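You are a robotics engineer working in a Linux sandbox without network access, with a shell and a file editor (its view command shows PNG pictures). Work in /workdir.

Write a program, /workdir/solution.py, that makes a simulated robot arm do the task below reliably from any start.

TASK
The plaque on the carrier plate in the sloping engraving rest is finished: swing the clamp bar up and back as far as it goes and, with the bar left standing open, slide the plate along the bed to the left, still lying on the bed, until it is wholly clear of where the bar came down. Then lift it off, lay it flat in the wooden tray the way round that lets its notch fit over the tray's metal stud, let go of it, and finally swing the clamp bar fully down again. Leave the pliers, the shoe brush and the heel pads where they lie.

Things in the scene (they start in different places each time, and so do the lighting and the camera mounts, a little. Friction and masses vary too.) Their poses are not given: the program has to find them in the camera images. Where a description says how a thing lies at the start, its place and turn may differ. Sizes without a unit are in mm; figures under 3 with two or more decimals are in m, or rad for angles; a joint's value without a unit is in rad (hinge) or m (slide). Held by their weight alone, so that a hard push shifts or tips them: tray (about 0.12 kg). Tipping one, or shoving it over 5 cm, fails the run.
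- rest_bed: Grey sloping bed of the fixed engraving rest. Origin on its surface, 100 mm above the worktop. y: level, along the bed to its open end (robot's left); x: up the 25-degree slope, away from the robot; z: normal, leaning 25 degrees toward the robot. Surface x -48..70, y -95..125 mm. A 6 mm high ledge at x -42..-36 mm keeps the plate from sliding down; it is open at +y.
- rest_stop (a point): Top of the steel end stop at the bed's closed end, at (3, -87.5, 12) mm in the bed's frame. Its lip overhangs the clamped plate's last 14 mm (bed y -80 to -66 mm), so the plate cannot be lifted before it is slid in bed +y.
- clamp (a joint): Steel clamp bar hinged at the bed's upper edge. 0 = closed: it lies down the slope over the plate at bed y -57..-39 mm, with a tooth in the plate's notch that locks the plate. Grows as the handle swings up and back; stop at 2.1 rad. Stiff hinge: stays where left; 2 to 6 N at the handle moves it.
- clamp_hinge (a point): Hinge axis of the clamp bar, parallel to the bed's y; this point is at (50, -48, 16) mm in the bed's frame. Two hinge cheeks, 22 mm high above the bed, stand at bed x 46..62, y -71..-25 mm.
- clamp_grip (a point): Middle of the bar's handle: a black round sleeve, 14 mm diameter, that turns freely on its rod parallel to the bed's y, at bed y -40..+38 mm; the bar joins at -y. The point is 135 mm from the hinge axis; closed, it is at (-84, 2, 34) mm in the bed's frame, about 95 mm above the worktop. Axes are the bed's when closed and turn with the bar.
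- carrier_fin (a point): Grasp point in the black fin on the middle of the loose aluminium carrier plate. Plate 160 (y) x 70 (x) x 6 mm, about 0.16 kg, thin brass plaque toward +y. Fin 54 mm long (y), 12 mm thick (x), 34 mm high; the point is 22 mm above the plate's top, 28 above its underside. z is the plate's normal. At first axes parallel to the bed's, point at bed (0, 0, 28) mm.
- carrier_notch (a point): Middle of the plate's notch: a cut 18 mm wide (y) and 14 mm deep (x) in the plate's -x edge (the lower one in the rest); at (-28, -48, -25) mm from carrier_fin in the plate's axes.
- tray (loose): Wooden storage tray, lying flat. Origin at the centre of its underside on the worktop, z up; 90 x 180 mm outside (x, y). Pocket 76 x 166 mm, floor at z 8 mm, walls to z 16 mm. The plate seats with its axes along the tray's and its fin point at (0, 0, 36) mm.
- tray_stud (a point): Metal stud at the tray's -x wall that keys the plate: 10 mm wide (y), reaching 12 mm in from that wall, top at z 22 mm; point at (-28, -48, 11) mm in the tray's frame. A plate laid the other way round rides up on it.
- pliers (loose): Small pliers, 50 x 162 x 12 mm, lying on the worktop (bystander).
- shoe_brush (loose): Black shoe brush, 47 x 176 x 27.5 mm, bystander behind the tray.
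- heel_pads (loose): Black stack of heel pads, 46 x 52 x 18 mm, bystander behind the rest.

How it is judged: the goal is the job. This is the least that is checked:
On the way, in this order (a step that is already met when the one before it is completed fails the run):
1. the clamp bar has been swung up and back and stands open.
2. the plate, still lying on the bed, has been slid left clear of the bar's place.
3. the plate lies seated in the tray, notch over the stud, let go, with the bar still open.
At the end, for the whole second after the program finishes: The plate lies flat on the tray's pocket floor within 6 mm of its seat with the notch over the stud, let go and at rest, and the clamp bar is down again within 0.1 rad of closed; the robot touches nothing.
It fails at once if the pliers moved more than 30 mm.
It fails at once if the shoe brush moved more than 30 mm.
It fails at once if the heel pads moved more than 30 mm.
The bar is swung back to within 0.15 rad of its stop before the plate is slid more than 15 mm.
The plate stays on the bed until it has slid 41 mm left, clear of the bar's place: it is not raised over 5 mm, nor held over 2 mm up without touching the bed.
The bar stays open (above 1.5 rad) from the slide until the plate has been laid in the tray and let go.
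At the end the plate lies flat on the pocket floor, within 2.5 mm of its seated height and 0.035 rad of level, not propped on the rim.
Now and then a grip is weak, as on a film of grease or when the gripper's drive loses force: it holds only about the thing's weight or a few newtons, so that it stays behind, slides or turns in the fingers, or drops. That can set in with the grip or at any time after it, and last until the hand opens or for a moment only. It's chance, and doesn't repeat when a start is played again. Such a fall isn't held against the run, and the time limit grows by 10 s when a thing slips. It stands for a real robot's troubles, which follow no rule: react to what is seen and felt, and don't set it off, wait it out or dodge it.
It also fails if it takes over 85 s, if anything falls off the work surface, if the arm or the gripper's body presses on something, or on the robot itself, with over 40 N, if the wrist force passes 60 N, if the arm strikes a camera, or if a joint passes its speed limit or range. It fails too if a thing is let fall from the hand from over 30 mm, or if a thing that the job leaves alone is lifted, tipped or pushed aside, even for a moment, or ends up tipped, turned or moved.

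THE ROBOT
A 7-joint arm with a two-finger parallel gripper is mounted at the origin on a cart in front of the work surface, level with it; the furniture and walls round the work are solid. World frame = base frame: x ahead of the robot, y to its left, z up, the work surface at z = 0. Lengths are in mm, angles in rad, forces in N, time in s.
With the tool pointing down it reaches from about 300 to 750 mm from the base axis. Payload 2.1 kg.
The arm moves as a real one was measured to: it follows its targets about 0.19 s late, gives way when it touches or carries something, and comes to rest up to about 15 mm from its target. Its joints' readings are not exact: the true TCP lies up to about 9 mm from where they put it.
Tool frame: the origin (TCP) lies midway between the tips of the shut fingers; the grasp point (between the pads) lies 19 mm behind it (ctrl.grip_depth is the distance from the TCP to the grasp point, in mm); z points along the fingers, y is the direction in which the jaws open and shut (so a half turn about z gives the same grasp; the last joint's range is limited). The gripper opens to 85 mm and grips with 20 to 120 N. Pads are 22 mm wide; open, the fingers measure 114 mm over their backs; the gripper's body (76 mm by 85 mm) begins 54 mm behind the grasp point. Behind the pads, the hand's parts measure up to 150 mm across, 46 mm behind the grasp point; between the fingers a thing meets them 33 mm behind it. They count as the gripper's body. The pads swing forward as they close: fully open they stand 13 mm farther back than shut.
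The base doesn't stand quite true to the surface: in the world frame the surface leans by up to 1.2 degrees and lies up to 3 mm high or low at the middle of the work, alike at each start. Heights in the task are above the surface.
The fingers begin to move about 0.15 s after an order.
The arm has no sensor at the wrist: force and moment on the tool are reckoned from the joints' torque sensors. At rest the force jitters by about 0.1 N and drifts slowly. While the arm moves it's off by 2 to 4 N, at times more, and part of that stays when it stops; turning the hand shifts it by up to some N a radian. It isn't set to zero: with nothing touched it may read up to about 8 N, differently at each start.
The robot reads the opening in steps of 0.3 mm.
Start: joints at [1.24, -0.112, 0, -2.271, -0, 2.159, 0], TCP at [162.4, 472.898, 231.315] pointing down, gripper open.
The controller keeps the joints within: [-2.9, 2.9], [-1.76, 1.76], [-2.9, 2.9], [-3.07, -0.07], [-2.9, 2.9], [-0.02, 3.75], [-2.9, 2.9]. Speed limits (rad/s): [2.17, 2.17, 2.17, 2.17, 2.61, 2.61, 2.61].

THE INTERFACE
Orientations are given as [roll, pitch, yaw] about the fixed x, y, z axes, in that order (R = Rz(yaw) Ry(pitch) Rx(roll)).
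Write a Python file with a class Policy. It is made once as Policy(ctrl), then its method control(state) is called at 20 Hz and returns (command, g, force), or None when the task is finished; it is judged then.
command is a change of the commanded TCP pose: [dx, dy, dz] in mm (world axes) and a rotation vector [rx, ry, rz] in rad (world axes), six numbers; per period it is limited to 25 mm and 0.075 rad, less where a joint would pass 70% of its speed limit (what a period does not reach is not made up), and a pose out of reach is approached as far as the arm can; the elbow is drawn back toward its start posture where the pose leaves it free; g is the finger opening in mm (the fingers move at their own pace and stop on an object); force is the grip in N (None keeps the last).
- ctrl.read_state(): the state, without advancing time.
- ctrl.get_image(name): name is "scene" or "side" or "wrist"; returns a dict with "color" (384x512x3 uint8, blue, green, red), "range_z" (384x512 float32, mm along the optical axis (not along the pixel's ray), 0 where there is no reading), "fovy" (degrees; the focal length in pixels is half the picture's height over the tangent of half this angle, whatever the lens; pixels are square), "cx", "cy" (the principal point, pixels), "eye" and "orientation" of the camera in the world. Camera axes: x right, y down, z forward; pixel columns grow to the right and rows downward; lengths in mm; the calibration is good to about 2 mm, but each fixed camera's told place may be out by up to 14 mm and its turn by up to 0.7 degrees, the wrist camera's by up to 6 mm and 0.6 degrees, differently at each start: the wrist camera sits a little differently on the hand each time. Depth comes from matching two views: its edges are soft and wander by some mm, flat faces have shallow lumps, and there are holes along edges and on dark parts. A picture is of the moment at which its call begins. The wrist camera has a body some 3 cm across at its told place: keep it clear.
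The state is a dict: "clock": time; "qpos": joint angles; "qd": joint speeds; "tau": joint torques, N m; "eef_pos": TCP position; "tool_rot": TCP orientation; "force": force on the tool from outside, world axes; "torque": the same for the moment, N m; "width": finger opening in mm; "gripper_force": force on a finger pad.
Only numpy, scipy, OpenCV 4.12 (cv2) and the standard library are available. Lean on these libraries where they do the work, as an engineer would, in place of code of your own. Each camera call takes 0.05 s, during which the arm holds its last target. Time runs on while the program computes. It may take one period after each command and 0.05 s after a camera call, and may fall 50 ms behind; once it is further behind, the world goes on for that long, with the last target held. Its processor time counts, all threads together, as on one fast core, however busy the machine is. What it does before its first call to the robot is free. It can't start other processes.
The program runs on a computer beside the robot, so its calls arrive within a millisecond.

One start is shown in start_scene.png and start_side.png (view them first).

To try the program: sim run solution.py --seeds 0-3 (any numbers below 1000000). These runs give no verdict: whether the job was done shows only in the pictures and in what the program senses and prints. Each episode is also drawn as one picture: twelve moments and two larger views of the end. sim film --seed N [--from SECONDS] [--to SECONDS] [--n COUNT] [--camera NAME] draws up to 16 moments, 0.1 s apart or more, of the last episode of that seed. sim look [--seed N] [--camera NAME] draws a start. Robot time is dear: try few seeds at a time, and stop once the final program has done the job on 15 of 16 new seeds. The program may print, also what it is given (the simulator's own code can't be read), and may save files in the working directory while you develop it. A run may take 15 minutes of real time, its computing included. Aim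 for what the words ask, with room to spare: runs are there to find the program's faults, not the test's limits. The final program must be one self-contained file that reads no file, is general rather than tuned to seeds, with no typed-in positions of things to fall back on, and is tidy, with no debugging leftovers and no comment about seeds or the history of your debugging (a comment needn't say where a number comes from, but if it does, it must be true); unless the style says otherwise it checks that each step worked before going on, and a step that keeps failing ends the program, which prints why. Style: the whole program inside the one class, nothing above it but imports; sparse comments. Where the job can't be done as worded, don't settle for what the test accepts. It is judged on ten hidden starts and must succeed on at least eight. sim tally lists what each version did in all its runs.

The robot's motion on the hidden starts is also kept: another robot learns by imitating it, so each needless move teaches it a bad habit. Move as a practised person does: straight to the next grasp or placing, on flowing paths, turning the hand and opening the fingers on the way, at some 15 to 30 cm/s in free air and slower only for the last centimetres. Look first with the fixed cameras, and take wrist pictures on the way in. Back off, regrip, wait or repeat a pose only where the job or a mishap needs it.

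View /workdir/start_scene.png

View /workdir/start_side.png

```bash
cd /workdir; ls -la; sim --help; sim run --help; sim look --help; sim film --help; nproc; python3 -c "import cv2,scipy,numpy;print(cv2.__version__,scipy.__version__,numpy.__version__)"; pip list 2>/dev/null
```

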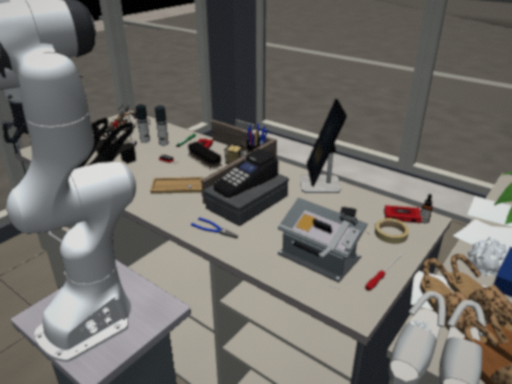

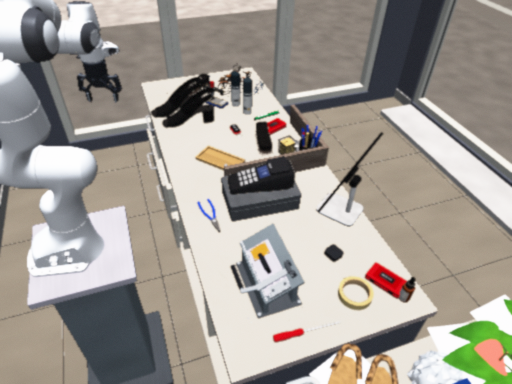

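```text
total 556
drwxr-xr-x  3 agent agent   4096 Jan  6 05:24 .
drwxr-xr-x 23 root  root    4096 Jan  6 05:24 ..
drwxr-xr-x  2 agent agent   4096 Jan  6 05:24 pics
-rw-r--r--  1 agent agent 264916 Jan  1  1970 start_scene.png
-rw-r--r--  1 agent agent 288113 Jan  1  1970 start_side.png
usage: sim [-h] {run,look,film,tally} ...

positional arguments:
  {run,look,film,tally}

options:
  -h, --help            show this help message and exit
usage: sim run [-h] [--seeds SEEDS] [--film] program

positional arguments:
  program

options:
  -h, --help     show this help message and exit
  --seeds SEEDS
  --film
usage: sim look [-h] [--seed SEED] [--camera CAMERA]

options:
  -h, --help       show this help message and exit
  --seed SEED
  --camera CAMERA
usage: sim film [-h] [--seed SEED] [--from START] [--to STOP] [--n N]
                [--camera CAMERA]

options:
  -h, --help       show this help message and exit
  --seed SEED
  --from START
  --to STOP
  --n N
  --camera CAMERA
4
4.12.0 1.16.1 2.3.5
```

```bash
cd /workdir; mkdir -p d; cat > cap.py <<'E'
import numpy as np, pickle, time, os
class Policy:
    def __init__(s,ctrl):
        s.c=ctrl
    def control(s,st):
        d={n:s.c.get_image(n) for n in ('scene','side','wrist')}
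        d['st']=st
        k=len(os.listdir('/workdir/d'))
        pickle.dump(d,open('/workdir/d/start%d.pkl'%k,'wb'))
        print(st, s.c.grip_depth, [a for a in dir(s.c) if a[0]!='_'])
        for n in ('scene','side','wrist'): print({k:v for k,v in d[n].items() if k not in('color','range_z')})
        return None
E
sim run cap.py --seeds 0-5; ls d pics; sim tally
```

```text
seed 0: ran (1.45 s)
  peaks (forces smoothed over 0.04 s; joint_speed as a share of its limit): {'wrist_N': 0.04, 'joint_speed': 0.0}
  printed:
    {'clock': 0.0, 'qpos': array([ 1.23997882e+00, -1.10617818e-01,  4.11608192e-05, -2.27332319e+00,
           -2.09615047e-07,  2.15908282e+00,  4.03747032e-05]), 'qd': array([-0.00335779, -0.00117783, -0.00297826, -0.00063676,  0.00151448,
            0.00494601,  0.00040211]), 'tau': array([ 1.00691311e+00, -2.72092591e+01,  8.88361434e-01,  2.30608473e+01,
            8.49879062e-01,  2.26616130e+00, -2.25194847e-02]), 'eef_pos': array([161.99917153, 471.75895313, 229.67253479]), 'tool_rot': array([3.14158779, 0.00362255, 1.23997945]), 'force': array([ 1.87833458,  1.295062  , -2.02154695]), 'torque': array([ 0.1653936 , -0.40570804, -0.10660206]), 'gripper_force': 0.0, 'width': 85.412} 18.700000000000003 ['MotionError', 'get_image', 'grip_depth', 'read_state']
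    {'fovy': 45.65135648105294, 'cx': 249.84702477986562, 'cy': 185.86955897841116, 'eye': array([-397.47627184, -822.18426126,  815.39523467]), 'orientation': array([-2.09270029,  0.02296038, -0.8828846 ])}
    {'fovy': 51.23678394655164, 'cx': 254.17998829164364, 'cy': 192.3078768755853, 'eye': array([ 196.97519465, -919.2812066 ,  986.52001104]), 'orientation': array([-2.31317429,  0.01517509, -0.38206012])}
    {'fovy': 65.7518732987143, 'cx': 249.54160779614898, 'cy': 189.09476087592031, 'eye': array([144.81411368, 394.19004095, 372.34349494]), 'orientation': array([2.82953375e+00, 3.37949203e-04, 2.80956266e+00])}
seed 1: ran (1.45 s)
  peaks (forces smoothed over 0.04 s; joint_speed as a share of its limit): {'wrist_N': 0.04, 'joint_speed': 0.0}
  printed:
    {'clock': 0.0, 'qpos': array([ 1.24000474e+00, -1.10594057e-01,  5.00198483e-06, -2.27334900e+00,
            7.11471306e-06,  2.15915140e+00, -1.08737896e-05]), 'qd': array([-2.89682543e-03, -7.15057940e-06,  3.03589396e-03,  2.09027659e-03,
            1.91017365e-03,  2.55324964e-03,  1.30522264e-03]), 'tau': array([  0.59593996, -26.56069354,   0.51104379,  24.01178916,
             0.54286132,   3.05810733,  -0.03004835]), 'eef_pos': array([162.0041063 , 471.76337905, 229.65499072]), 'tool_rot': array([-3.14158726,  0.00360354,  1.24001664]), 'force': array([-0.4467472 , -2.88525294, -0.56581893]), 'torque': array([-0.11256587,  0.03205272, -0.1094703 ]), 'gripper_force': 0.0, 'width': 85.412} 18.700000000000003 ['MotionError', 'get_image', 'grip_depth', 'read_state']
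    {'fovy': 45.65135648105294, 'cx': 249.84702477986562, 'cy': 185.86955897841116, 'eye': array([-377.81360612, -801.5146652 ,  810.3085258 ]), 'orientation': array([-2.08671041, -0.0064943 , -0.86862228])}
    {'fovy': 51.23678394655164, 'cx': 254.17998829164364, 'cy': 192.3078768755853, 'eye': array([ 214.63357282, -914.87145478, 1010.74756023]), 'orientation': array([-2.34815884e+00,  8.76815123e-04, -3.66027473e-01])}
    {'fovy': 65.7518732987143, 'cx': 249.54160779614898, 'cy': 189.09476087592031, 'eye': array([144.81541754, 394.18985215, 372.33724977]), 'orientation': array([2.82953375e+00, 3.37949203e-04, 2.80956266e+00])}
seed 2: ran (1.45 s)
  peaks (forces smoothed over 0.04 s; joint_speed as a share of its limit): {'wrist_N': 0.04, 'joint_speed': 0.0}
  printed:
    {'clock': 0.0, 'qpos': array([ 1.24003964e+00, -1.10593169e-01,  2.16777951e-05, -2.27332561e+00,
           -2.10942778e-05,  2.15917220e+00,  6.40563952e-06]), 'qd': array([ 0.00175953,  0.00125057,  0.0015215 , -0.00293487,  0.00152103,
            0.00094481,  0.0003308 ]), 'tau': array([ 9.58796479e-02, -2.74500534e+01,  1.99243479e-02,  2.38258702e+01,
            4.49446016e-01,  2.73627649e+00,  9.05803908e-02]), 'eef_pos': array([161.99002914, 471.78483793, 229.66692304]), 'tool_rot': array([3.14157273, 0.00356024, 1.24006648]), 'force': array([-0.16113602,  0.25765244, -2.17411455]), 'torque': array([0.06109865, 0.14970611, 0.01029567]), 'gripper_force': 0.0, 'width': 85.412} 18.700000000000003 ['MotionError', 'get_image', 'grip_depth', 'read_state']
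    {'fovy': 45.65135648105294, 'cx': 249.84702477986562, 'cy': 185.86955897841116, 'eye': array([-404.70849262, -816.03213457,  815.94822739]), 'orientation': array([-2.09257419, -0.00989013, -0.86626661])}
    {'fovy': 51.23678394655164, 'cx': 254.17998829164364, 'cy': 192.3078768755853, 'eye': array([ 221.94698069, -915.03159184, 1007.29545276]), 'orientation': array([-2.29951670e+00,  9.41915379e-04, -3.65511476e-01])}
    {'fovy': 65.7518732987143, 'cx': 249.54160779614898, 'cy': 189.09476087592031, 'eye': array([144.81443965, 394.1833185 , 372.32983495]), 'orientation': array([2.82953375e+00, 3.37949203e-04, 2.80956266e+00])}
seed 3: ran (1.45 s)
  peaks (forces smoothed over 0.04 s; joint_speed as a share of its limit): {'wrist_N': 0.04, 'joint_speed': 0.0}
  printed:
    {'clock': 0.0, 'qpos': array([ 1.24001450e+00, -1.10597835e-01, -4.21888999e-06, -2.27332855e+00,
            4.20109869e-05,  2.15913774e+00,  1.45814608e-05]), 'qd': array([ 1.14085691e-04,  1.87271051e-03, -9.89683538e-04, -2.20091893e-03,
           -6.18203340e-06, -1.75752538e-03, -8.02780697e-05]), 'tau': array([  0.59544329, -25.16014749,   0.49720552,  21.35410899,
             0.65482012,   2.05527102,   0.06690164]), 'eef_pos': array([161.99935644, 471.77058768, 229.66492116]), 'tool_rot': array([-3.14155738,  0.00359298,  1.23997241]), 'force': array([1.11311698, 1.0887665 , 2.23929544]), 'torque': array([ 0.14495093, -0.12183964, -0.02032557]), 'gripper_force': 0.0, 'width': 85.412} 18.700000000000003 ['MotionError', 'get_image', 'grip_depth', 'read_state']
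    {'fovy': 45.65135648105294, 'cx': 249.84702477986562, 'cy': 185.86955897841116, 'eye': array([-392.58168736, -802.49960654,  820.72574986]), 'orientation': array([-2.09230608, -0.038112  , -0.83844255])}
    {'fovy': 51.23678394655164, 'cx': 254.17998829164364, 'cy': 192.3078768755853, 'eye': array([ 196.29667683, -913.93669132, 1005.22170209]), 'orientation': array([-2.32278476, -0.03615647, -0.35459994])}
    {'fovy': 65.7518732987143, 'cx': 249.54160779614898, 'cy': 189.09476087592031, 'eye': array([144.81389415, 394.18735305, 372.33947316]), 'orientation': array([2.82953375e+00, 3.37949203e-04, 2.80956266e+00])}
seed 4: ran (1.45 s)
  peaks (forces smoothed over 0.04 s; joint_speed as a share of its limit): {'wrist_N': 0.04, 'joint_speed': 0.0}
  printed:
    {'clock': 0.0, 'qpos': array([ 1.24001085e+00, -1.10592965e-01,  1.43561835e-05, -2.27330776e+00,
            1.25232727e-05,  2.15913597e+00, -4.16836637e-05]), 'qd': array([-1.11692090e-03, -1.27214705e-03, -1.81478254e-03,  1.06684819e-04,
            1.20281312e-03, -4.70962749e-04, -8.84512533e-05]), 'tau': array([ -1.20257937, -26.86141721,  -1.25441764,  24.19606714,
            -0.13320575,   3.26907187,  -0.16975646]), 'eef_pos': array([162.00026358, 471.77859474, 229.67172909]), 'tool_rot': array([-3.1415837 ,  0.00357883,  1.24005985]), 'force': array([-4.01011736, -1.32990268, -0.64135194]), 'torque': array([-0.15601344,  0.61064898, -0.23825975]), 'gripper_force': 0.0, 'width': 85.412} 18.700000000000003 ['MotionError', 'get_image', 'grip_depth', 'read_state']
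    {'fovy': 45.65135648105294, 'cx': 249.84702477986562, 'cy': 185.86955897841116, 'eye': array([-387.58237452, -793.27600622,  838.72656379]), 'orientation': array([-2.11805423, -0.01428274, -0.87055361])}
    {'fovy': 51.23678394655164, 'cx': 254.17998829164364, 'cy': 192.3078768755853, 'eye': array([ 204.22119116, -916.33085715, 1012.04431249]), 'orientation': array([-2.32451939, -0.02042142, -0.36311533])}
    {'fovy': 65.7518732987143, 'cx': 249.54160779614898, 'cy': 189.09476087592031, 'eye': array([144.8164797 , 394.19230686, 372.33704606]), 'orientation': array([2.82953375e+00, 3.37949203e-04, 2.80956266e+00])}
seed 5: ran (1.45 s)
  peaks (forces smoothed over 0.04 s; joint_speed as a share of its limit): {'wrist_N': 0.04, 'joint_speed': 0.0}
  printed:
    {'clock': 0.0, 'qpos': array([ 1.24001645e+00, -1.10620458e-01,  7.61435549e-06, -2.27336809e+00,
            1.74487000e-05,  2.15910339e+00, -4.95366624e-05]), 'qd': array([-0.00175166, -0.00266659,  0.00059098, -0.0006859 ,  0.0013833 ,
           -0.00381527, -0.0019161 ]), 'tau': array([ -0.09194222, -26.89414772,  -0.18544735,  23.82536183,
             0.69827445,   3.1015459 ,   0.28045404]), 'eef_pos': array([161.98944897, 471.74843645, 229.65535839]), 'tool_rot': array([-3.14157883,  0.00364424,  1.24006387]), 'force': array([-0.66670523, -1.17284354, -0.57755008]), 'torque': array([-0.32371471,  0.0885923 ,  0.20029363]), 'gripper_force': 0.0, 'width': 85.412} 18.700000000000003 ['MotionError', 'get_image', 'grip_depth', 'read_state']
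    {'fovy': 45.65135648105294, 'cx': 249.84702477986562, 'cy': 185.86955897841116, 'eye': array([-388.64177616, -789.105396  ,  814.26583319]), 'orientation': array([-2.08057881e+00, -6.87287675e-04, -8.79623734e-01])}
    {'fovy': 51.23678394655164, 'cx': 254.17998829164364, 'cy': 192.3078768755853, 'eye': array([ 222.25752609, -925.13159695, 1000.2133305 ]), 'orientation': array([-2.30584305,  0.00696642, -0.33899831])}
    {'fovy': 65.7518732987143, 'cx': 249.54160779614898, 'cy': 189.09476087592031, 'eye': array([144.81342615, 394.18308704, 372.33383448]), 'orientation': array([2.82953375e+00, 3.37949203e-04, 2.80956266e+00])}
6 run
d:
start0.pkl
start1.pkl
start2.pkl
start3.pkl
start4.pkl
start5.pkl

pics:
version 1, cap.py: 6 runs, on seeds 0-5; peak wrist force 0 N, highest fall 0 mm, largest shift of a thing to be left alone 0 mm
The program as it stands hasn't run.
```

```bash
cd /workdir; cat > v.py <<'E'
import numpy as np, pickle, cv2
from scipy.spatial.transform import Rotation as Ro
def cloud(im):
    z=im['range_z'];f=192/np.tan(np.radians(im['fovy'])/2)
    v,u=np.mgrid[:384,:512]
    P=np.stack([(u-im['cx'])/f*z,(v-im['cy'])/f*z,z],-1)
    return P@Ro.from_euler('xyz',im['orientation']).as_matrix().T+im['eye'], z>0
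def top(ims,x0=150,x1=950,y0=-650,y1=750,res=2.5):
    H=np.full((int((x1-x0)/res),int((y1-y0)/res)),-50.);C=np.zeros(H.shape+(3,),np.uint8)
    for im in ims:
        P,ok=cloud(im);p=P[ok];c=im['color'][ok]
        o=np.argsort(p[:,2]);p=p[o];c=c[o]
        i=((x1-p[:,0])/res).astype(int);j=((y1-p[:,1])/res).astype(int)
        m=(i>=0)&(j>=0)&(i<H.shape[0])&(j<H.shape[1])&(p[:,2]>-50)
        i,j,p,c=i[m],j[m],p[m],c[m]
        m=p[:,2]>H[i,j]
        H[i[m],j[m]]=p[m,2];C[i[m],j[m]]=c[m]
    return H,C
E
python3 -c "
from v import *
D=[pickle.load(open('d/start%d.pkl'%k,'rb')) for k in range(6)]
for n in ('scene','side'):
  cv2.imwrite('pics/%s.png'%n,np.vstack([np.hstack([d[n]['color'] for d in D[i:i+3]]) for i in (0,3)]))
r=[]
for d in D:
  H,C=top([d['scene'],d['side']],res=3.5)
  r.append(np.hstack([C,cv2.applyColorMap(np.clip(H+20,0,255).astype('u1'),cv2.COLORMAP_TURBO)]))
cv2.imwrite('pics/top.png',np.vstack([np.hstack(r[i:i+2]) for i in (0,2,4)]))
d=D[0]
cv2.imwrite('pics/w.png',np.vstack([np.hstack([d[n]['color'] for n in ('scene','side','wrist')]),np.hstack([cv2.applyColorMap(np.clip(cloud(d[n])[0][...,2]*2+40,0,255).astype('u1'),cv2.COLORMAP_TURBO)*(d[n]['range_z']>0)[...,None] for n in ('scene','side','wrist')])]))
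"
```

View /workdir/pics/side.png

View /workdir/pics/scene.png

View /workdir/pics/top.png

View /workdir/pics/w.png

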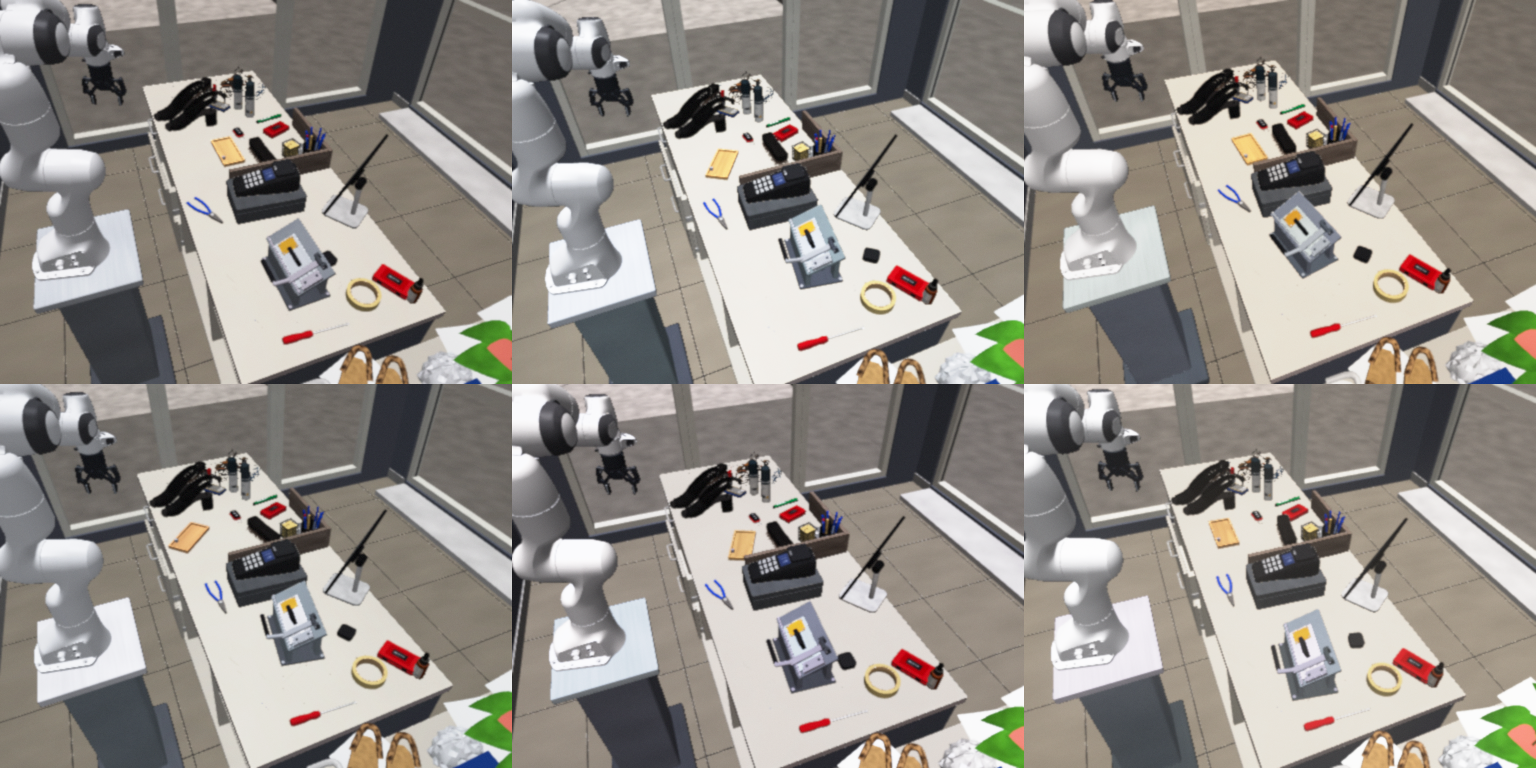

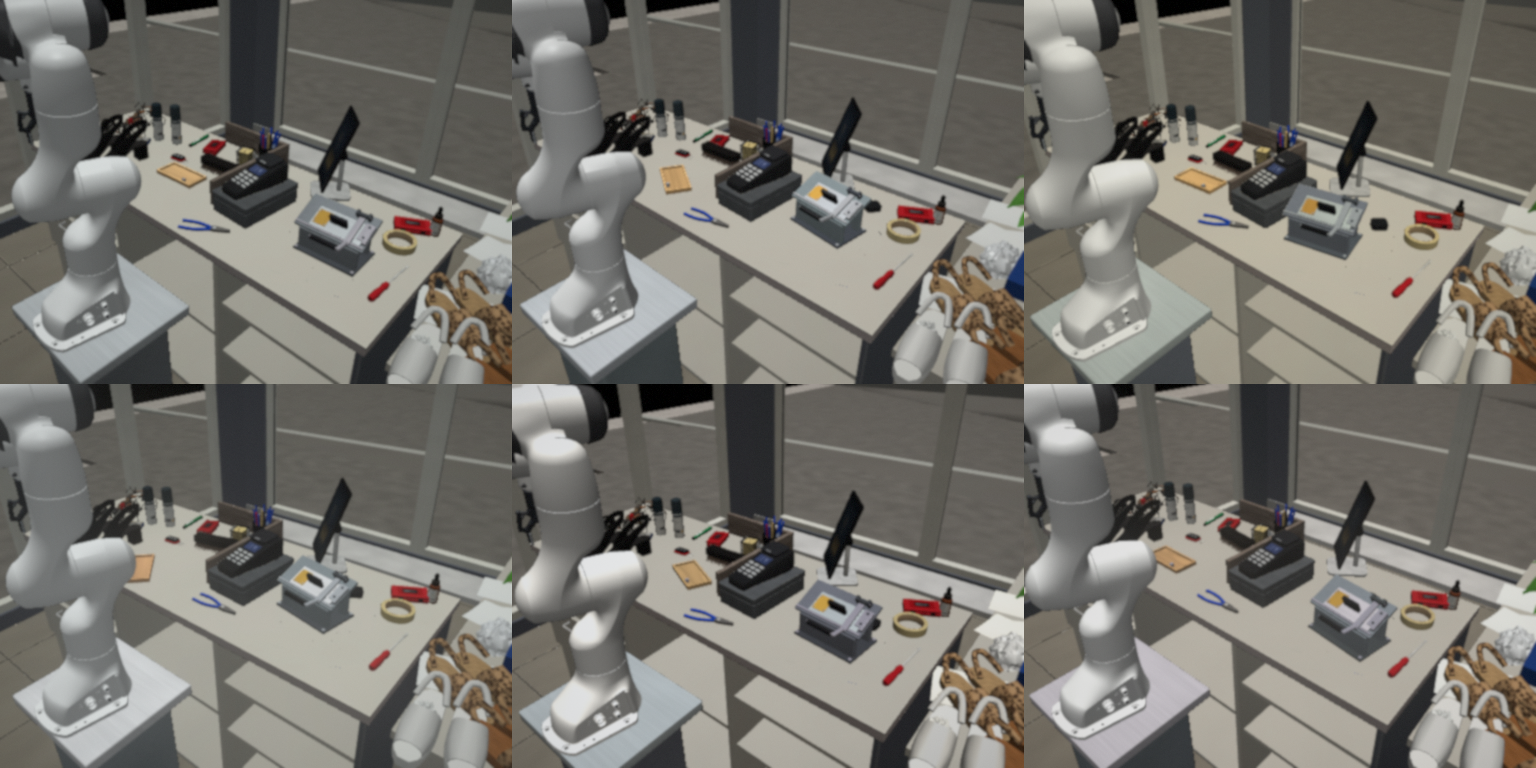

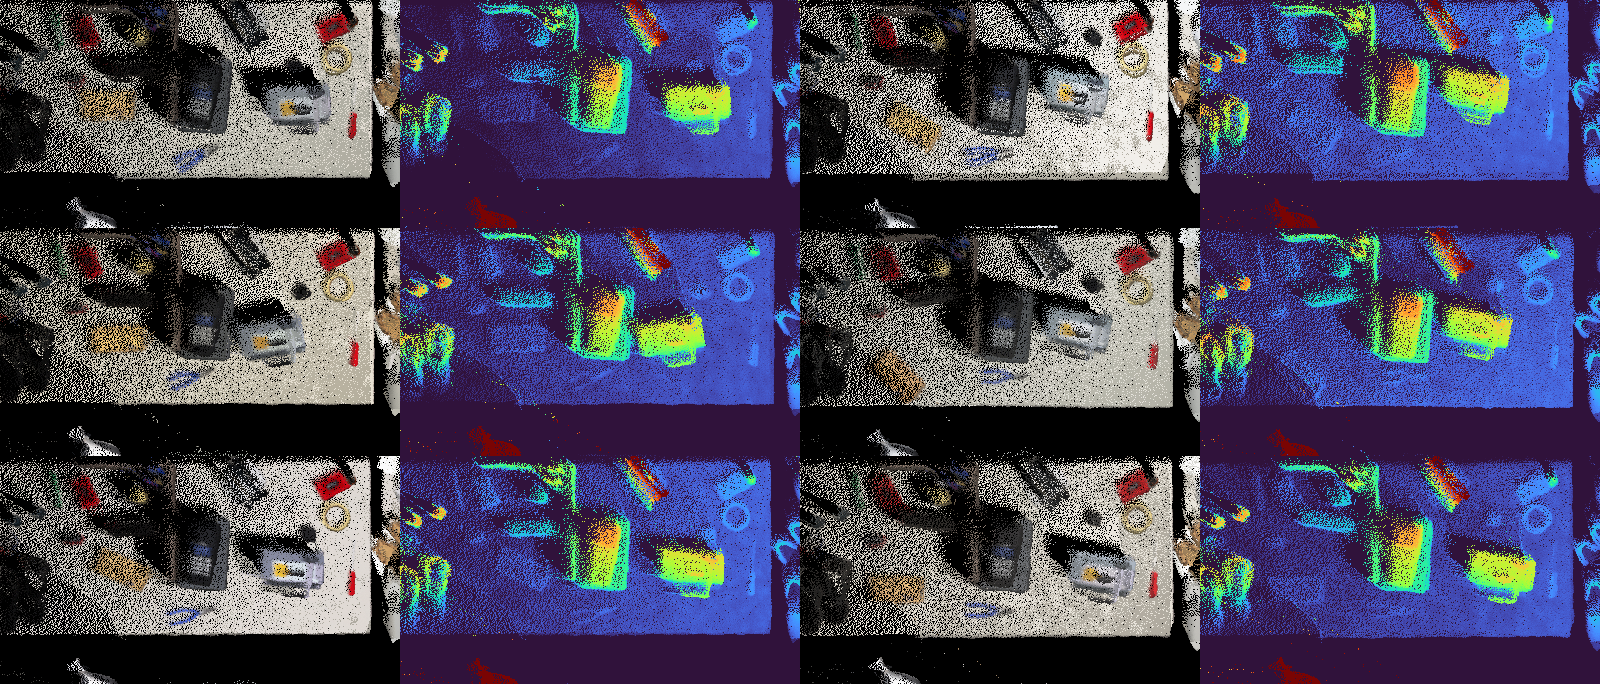

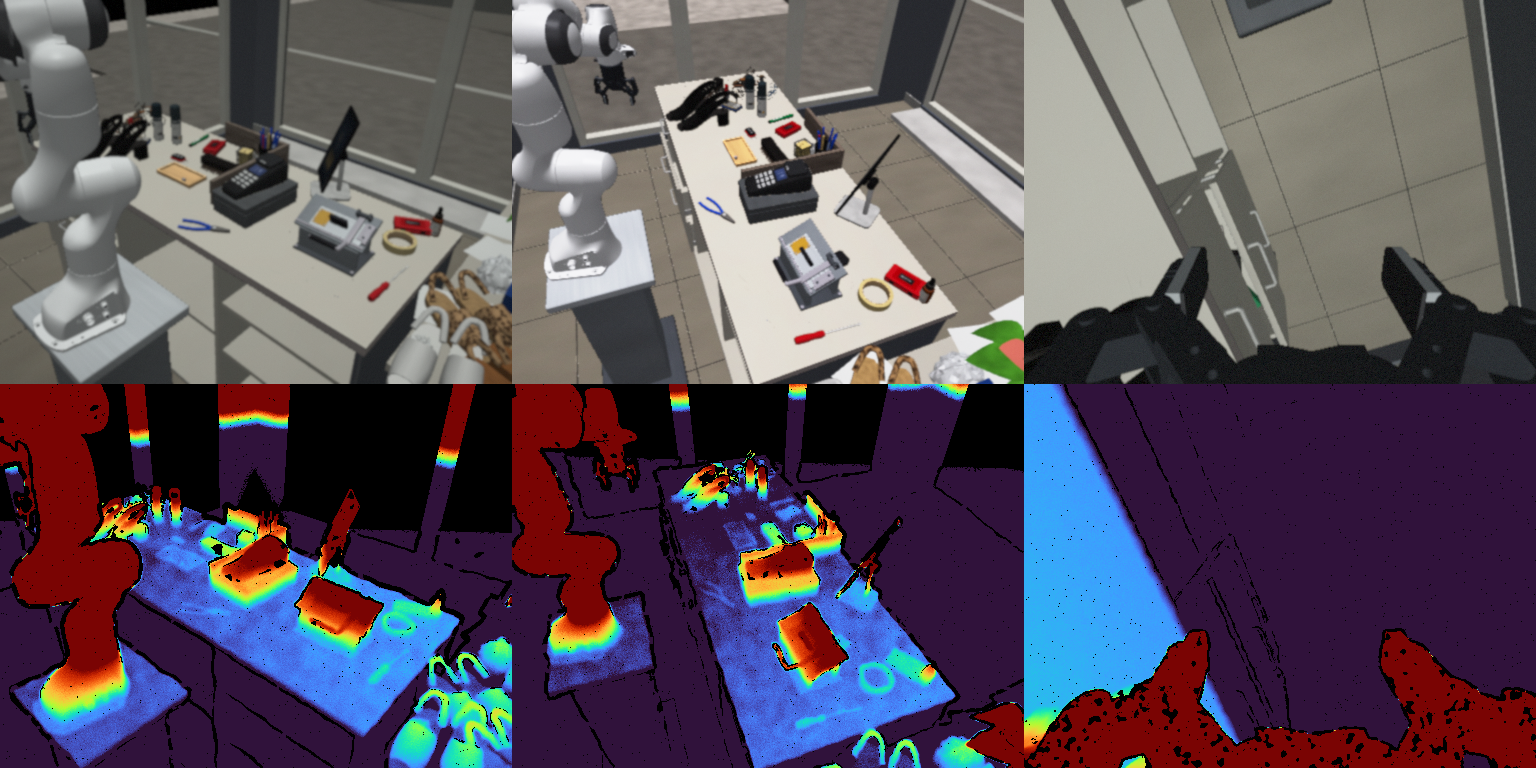

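```bash
cd /workdir; python3 -c "
from v import *
D=[pickle.load(open('d/start%d.pkl'%k,'rb')) for k in range(6)]
z=lambda a:cv2.resize(a,None,fx=4,fy=4,interpolation=cv2.INTER_CUBIC)
cv2.imwrite('pics/z.png',np.vstack([np.hstack([z(d['side']['color'][190:320,235:350]) for d in D[:4]]),np.hstack([z(d['scene']['color'][165:285,272:387]) for d in D[:4]]),np.hstack([z(d['side']['color'][120:190,160:275]) for d in D[:4]])]))
d=D[0]
H,C=top([d['scene'],d['side']],x0=200,x1=1000,y0=-560,y1=760,res=40)
np.set_printoptions(linewidth=250)
print('    ',np.arange(760,-560,-40)//10)
for i,r in enumerate(H.astype(int)):print(1000-40*i,r)
"
```

View /workdir/pics/z.png

```text
     [ 76  72  68  64  60  56  52  48  44  40  36  32  28  24  20  16  12   8   4   0  -4  -8 -12 -16 -20 -24 -28 -32 -36 -40 -44 -48 -52]
1000 [-50 -50 -50 -50 -50   9 -33 -50  32 -50 -50  27  34 -50 -34 -21 -30 -22 -12 216 296  -8 -33 -21 -15 -31 -17 -14 -24 -40 -22 -13 -15]
960 [ -6  -6  -3 -14 -16 -12  34  72  86  88  90  83  78 124  94  79   0  -3   6 165 297 296  17   5   4   1   4   5   7   9  22   9   7]
920 [  3  -5  -6 -12  -7   0   4  78  79  91  89  96 109 139 134  92   9   0   2  93 220 297 300  16   7   6   8  11  19  29  75  78  10]
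880 [ 21   7  -1  -8  -1   0  13  14  13  -1  35  46 128 142 133  90  42  13   3  33 168 244 302 303  10   8   8  23  28  33  80  88  12]
840 [ 57  58  32  55  -2   2   9  19  15   0   2  50  57  73  85 103  31  74  19  21  86 181 278 303  26  27  26  20  32  31  30  11  10]
800 [118 123 129 164 147   4  -1  15  17  13  10  43  53  56  85  92  87  75  84  25  25 112 199 206  30   1   1  30  31  27  29   9  10]
760 [147 157 138 167 159  -7  -7   2  20  35  32  38  37  52  76 110 136 145 141 136  70  56  75   3   2  13  17  30  34  19  31  25  13]
720 [118 152 133  -7  -3  -2   1  -2  22  41  52  54  49  53  75 112 140 156 158 150  77  23  91  91  26  48  28  22  35  27  32   8  11]
680 [ 75  61  18  -4  -4   3   8   4  -3  39  49  52  47  50  76 101 139 155 159 156  75  26  65 116 122 122 122 127 125 123   7  14  30]
640 [ 87  75 125 128 111  -2   0   4   5   7   8   9  19  20  74  88 121 133 157 138  72  10  22 129 131 128 130 141 138 120   9  11  24]
600 [137 116 125 132 126  -2   1   6   6   5   7   9  11  15  76  83 110 124 125 106  68   3  24 116 120 127 134 135 125 117  16  13  10]
560 [135 122 111 110 128  -6  -7   0   5   7  10   7   4  43  76  85 100 106 109  71  69   1  31  92 107 132 137 139 113 104  25  27   9]
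520 [104 113  87  96 103  -1  -2  -9   0  -2  -5  -8  -3  -3   1  81  95 102 106  75  63   1   1   2  25  94  98  98  93   7  24  26   5]
480 [110  93  80  74  53  64 -19   2   3  -6  -2  -4  -5  -2  -3  -1   1   2   5   5   0   0   2   2   3   4   7  97   6   8  25  25   9]
440 [ 36  62 105 119  55 -16 -20 -14  -9   0  -5  -3  -6  -2  -3  -1   0   7   9   7   2   0   2   2   1   2   5   5   5   5   6   8   9]
400 [ -1  25  39 -16 -18 146 -22 -17 -15  -4  12  -4  -5  -4  -1   0   4   2   0   1   2   0   1   2   4   3   2   4   5   5   5   6   5]
360 [-18 -18 -26 -25 -21 -21 -20 -19 -13 -13   8   7  -3  -5  -2   0   2  -3   0   0   0  -2  -1   3   4   5   1   4   7   6   3   5   6]
320 [-50 -50 -50 -50 -50 -50 137 -50 -50 -50   1 -50  48 -50 -50 -50 -50 -50 -50 -50 -50 -50 -50 -50 -50 -50 -50 -50 -50 -50 -50 -50 -50]
280 [-50 -50 -50 -50 -50 -50 416 413 190 -50 -50 -48 -50 -50 -50 -50 -50 -50 -50 -50 -50 -50 -50 -50 -50 -50 -50 -50 -50 -50 -50 -50 -50]
240 [282 292 206 237 -50 273 435 564 522 511 234 246   6 -50 111 -50 -50 -50 -50 -50 -50 -50 -50 -50 -50 -50 -50 -50 -50 -50 -50 -50 -50]
```

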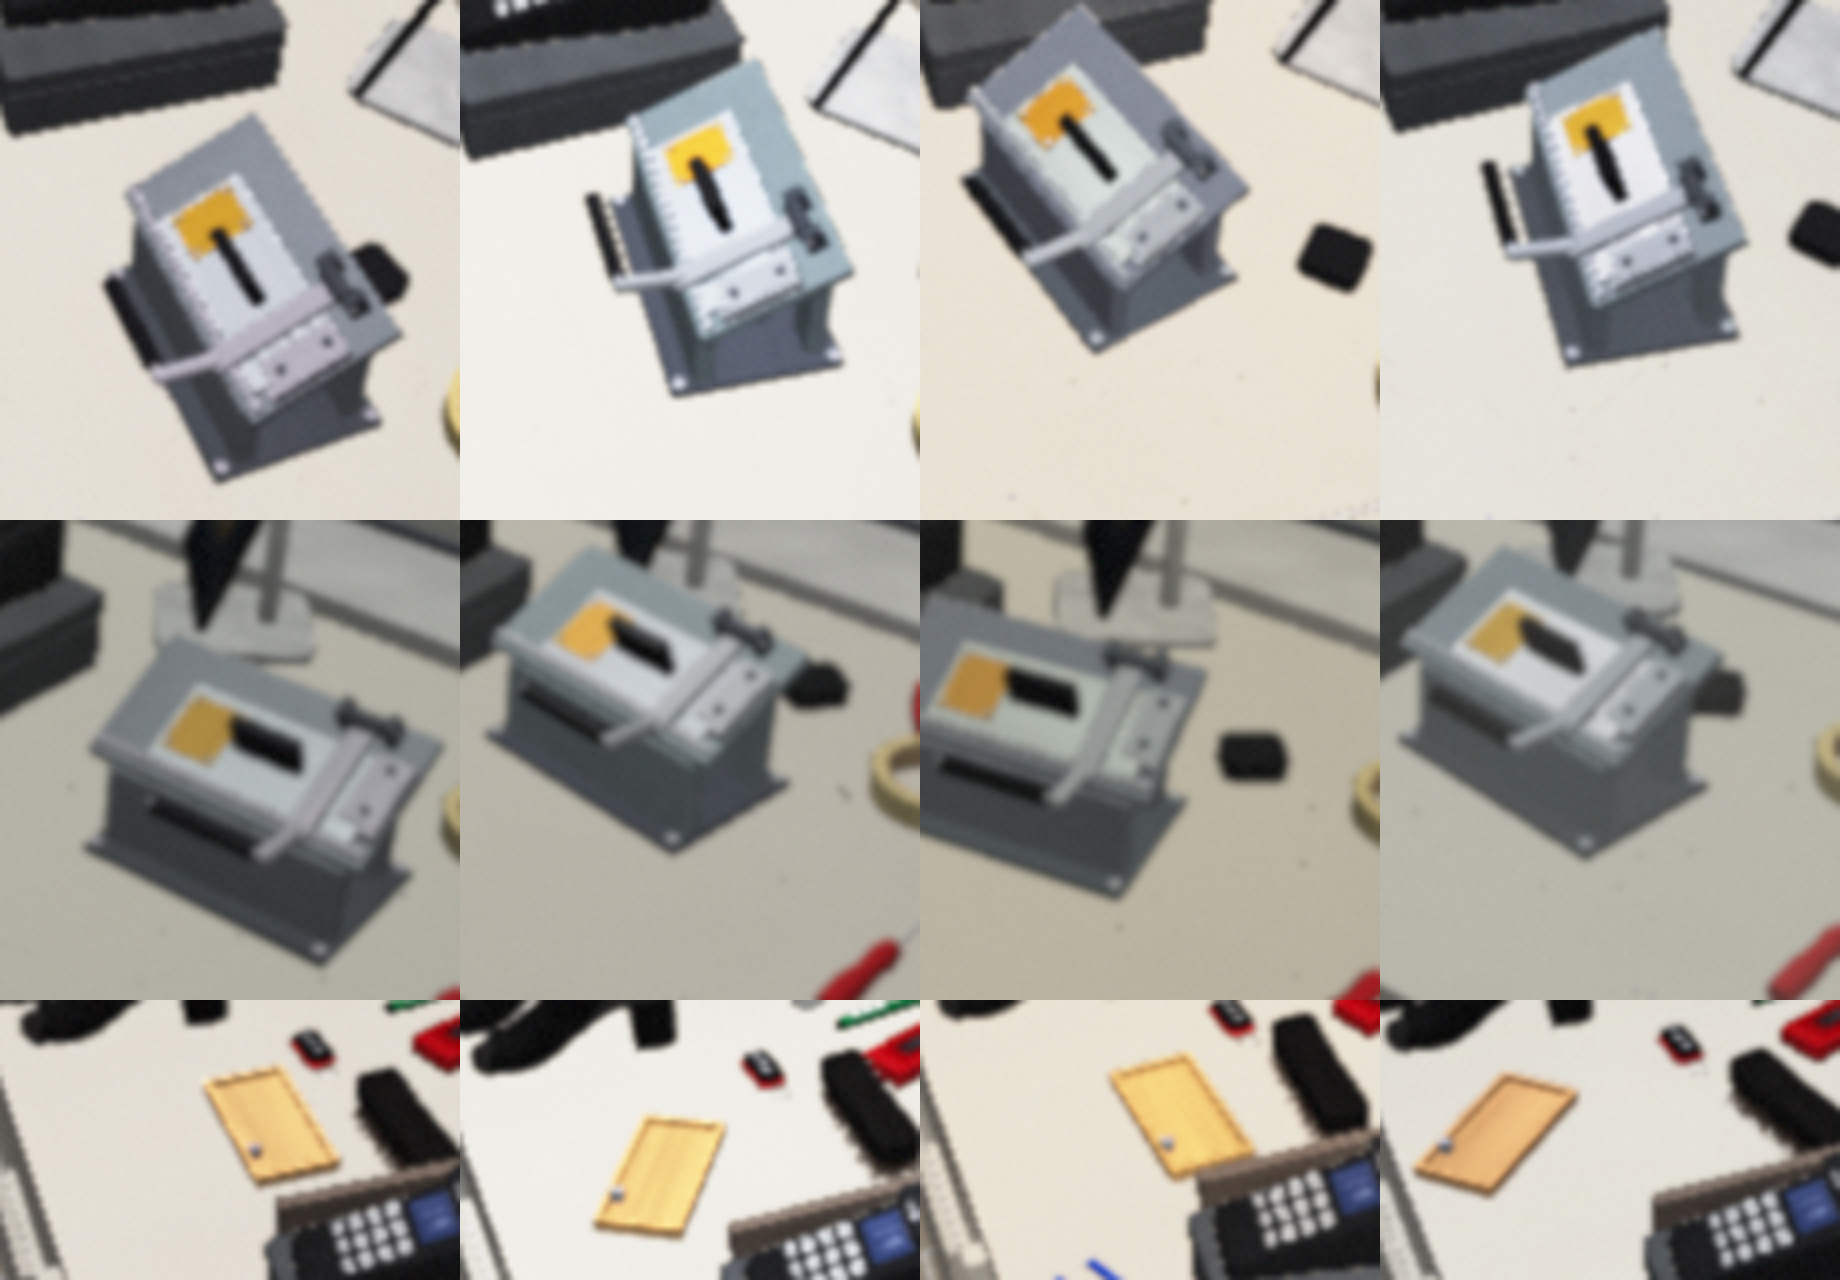

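```bash
cd /workdir; for s in $(seq 6 25); do sim look --seed $s --camera side; done | tail -3; ls pics
```

```text
picture: /workdir/pics/look_18.png
picture: /workdir/pics/look_19.png
picture: /workdir/pics/look_20.png
look_1.png
look_10.png
look_11.png
look_12.png
look_13.png
look_14.png
look_15.png
look_16.png
look_17.png
look_18.png
look_19.png
look_2.png
look_20.png
look_3.png
look_4.png
look_5.png
look_6.png
look_7.png
look_8.png
look_9.png
scene.png
side.png
top.png
w.png
z.png
```

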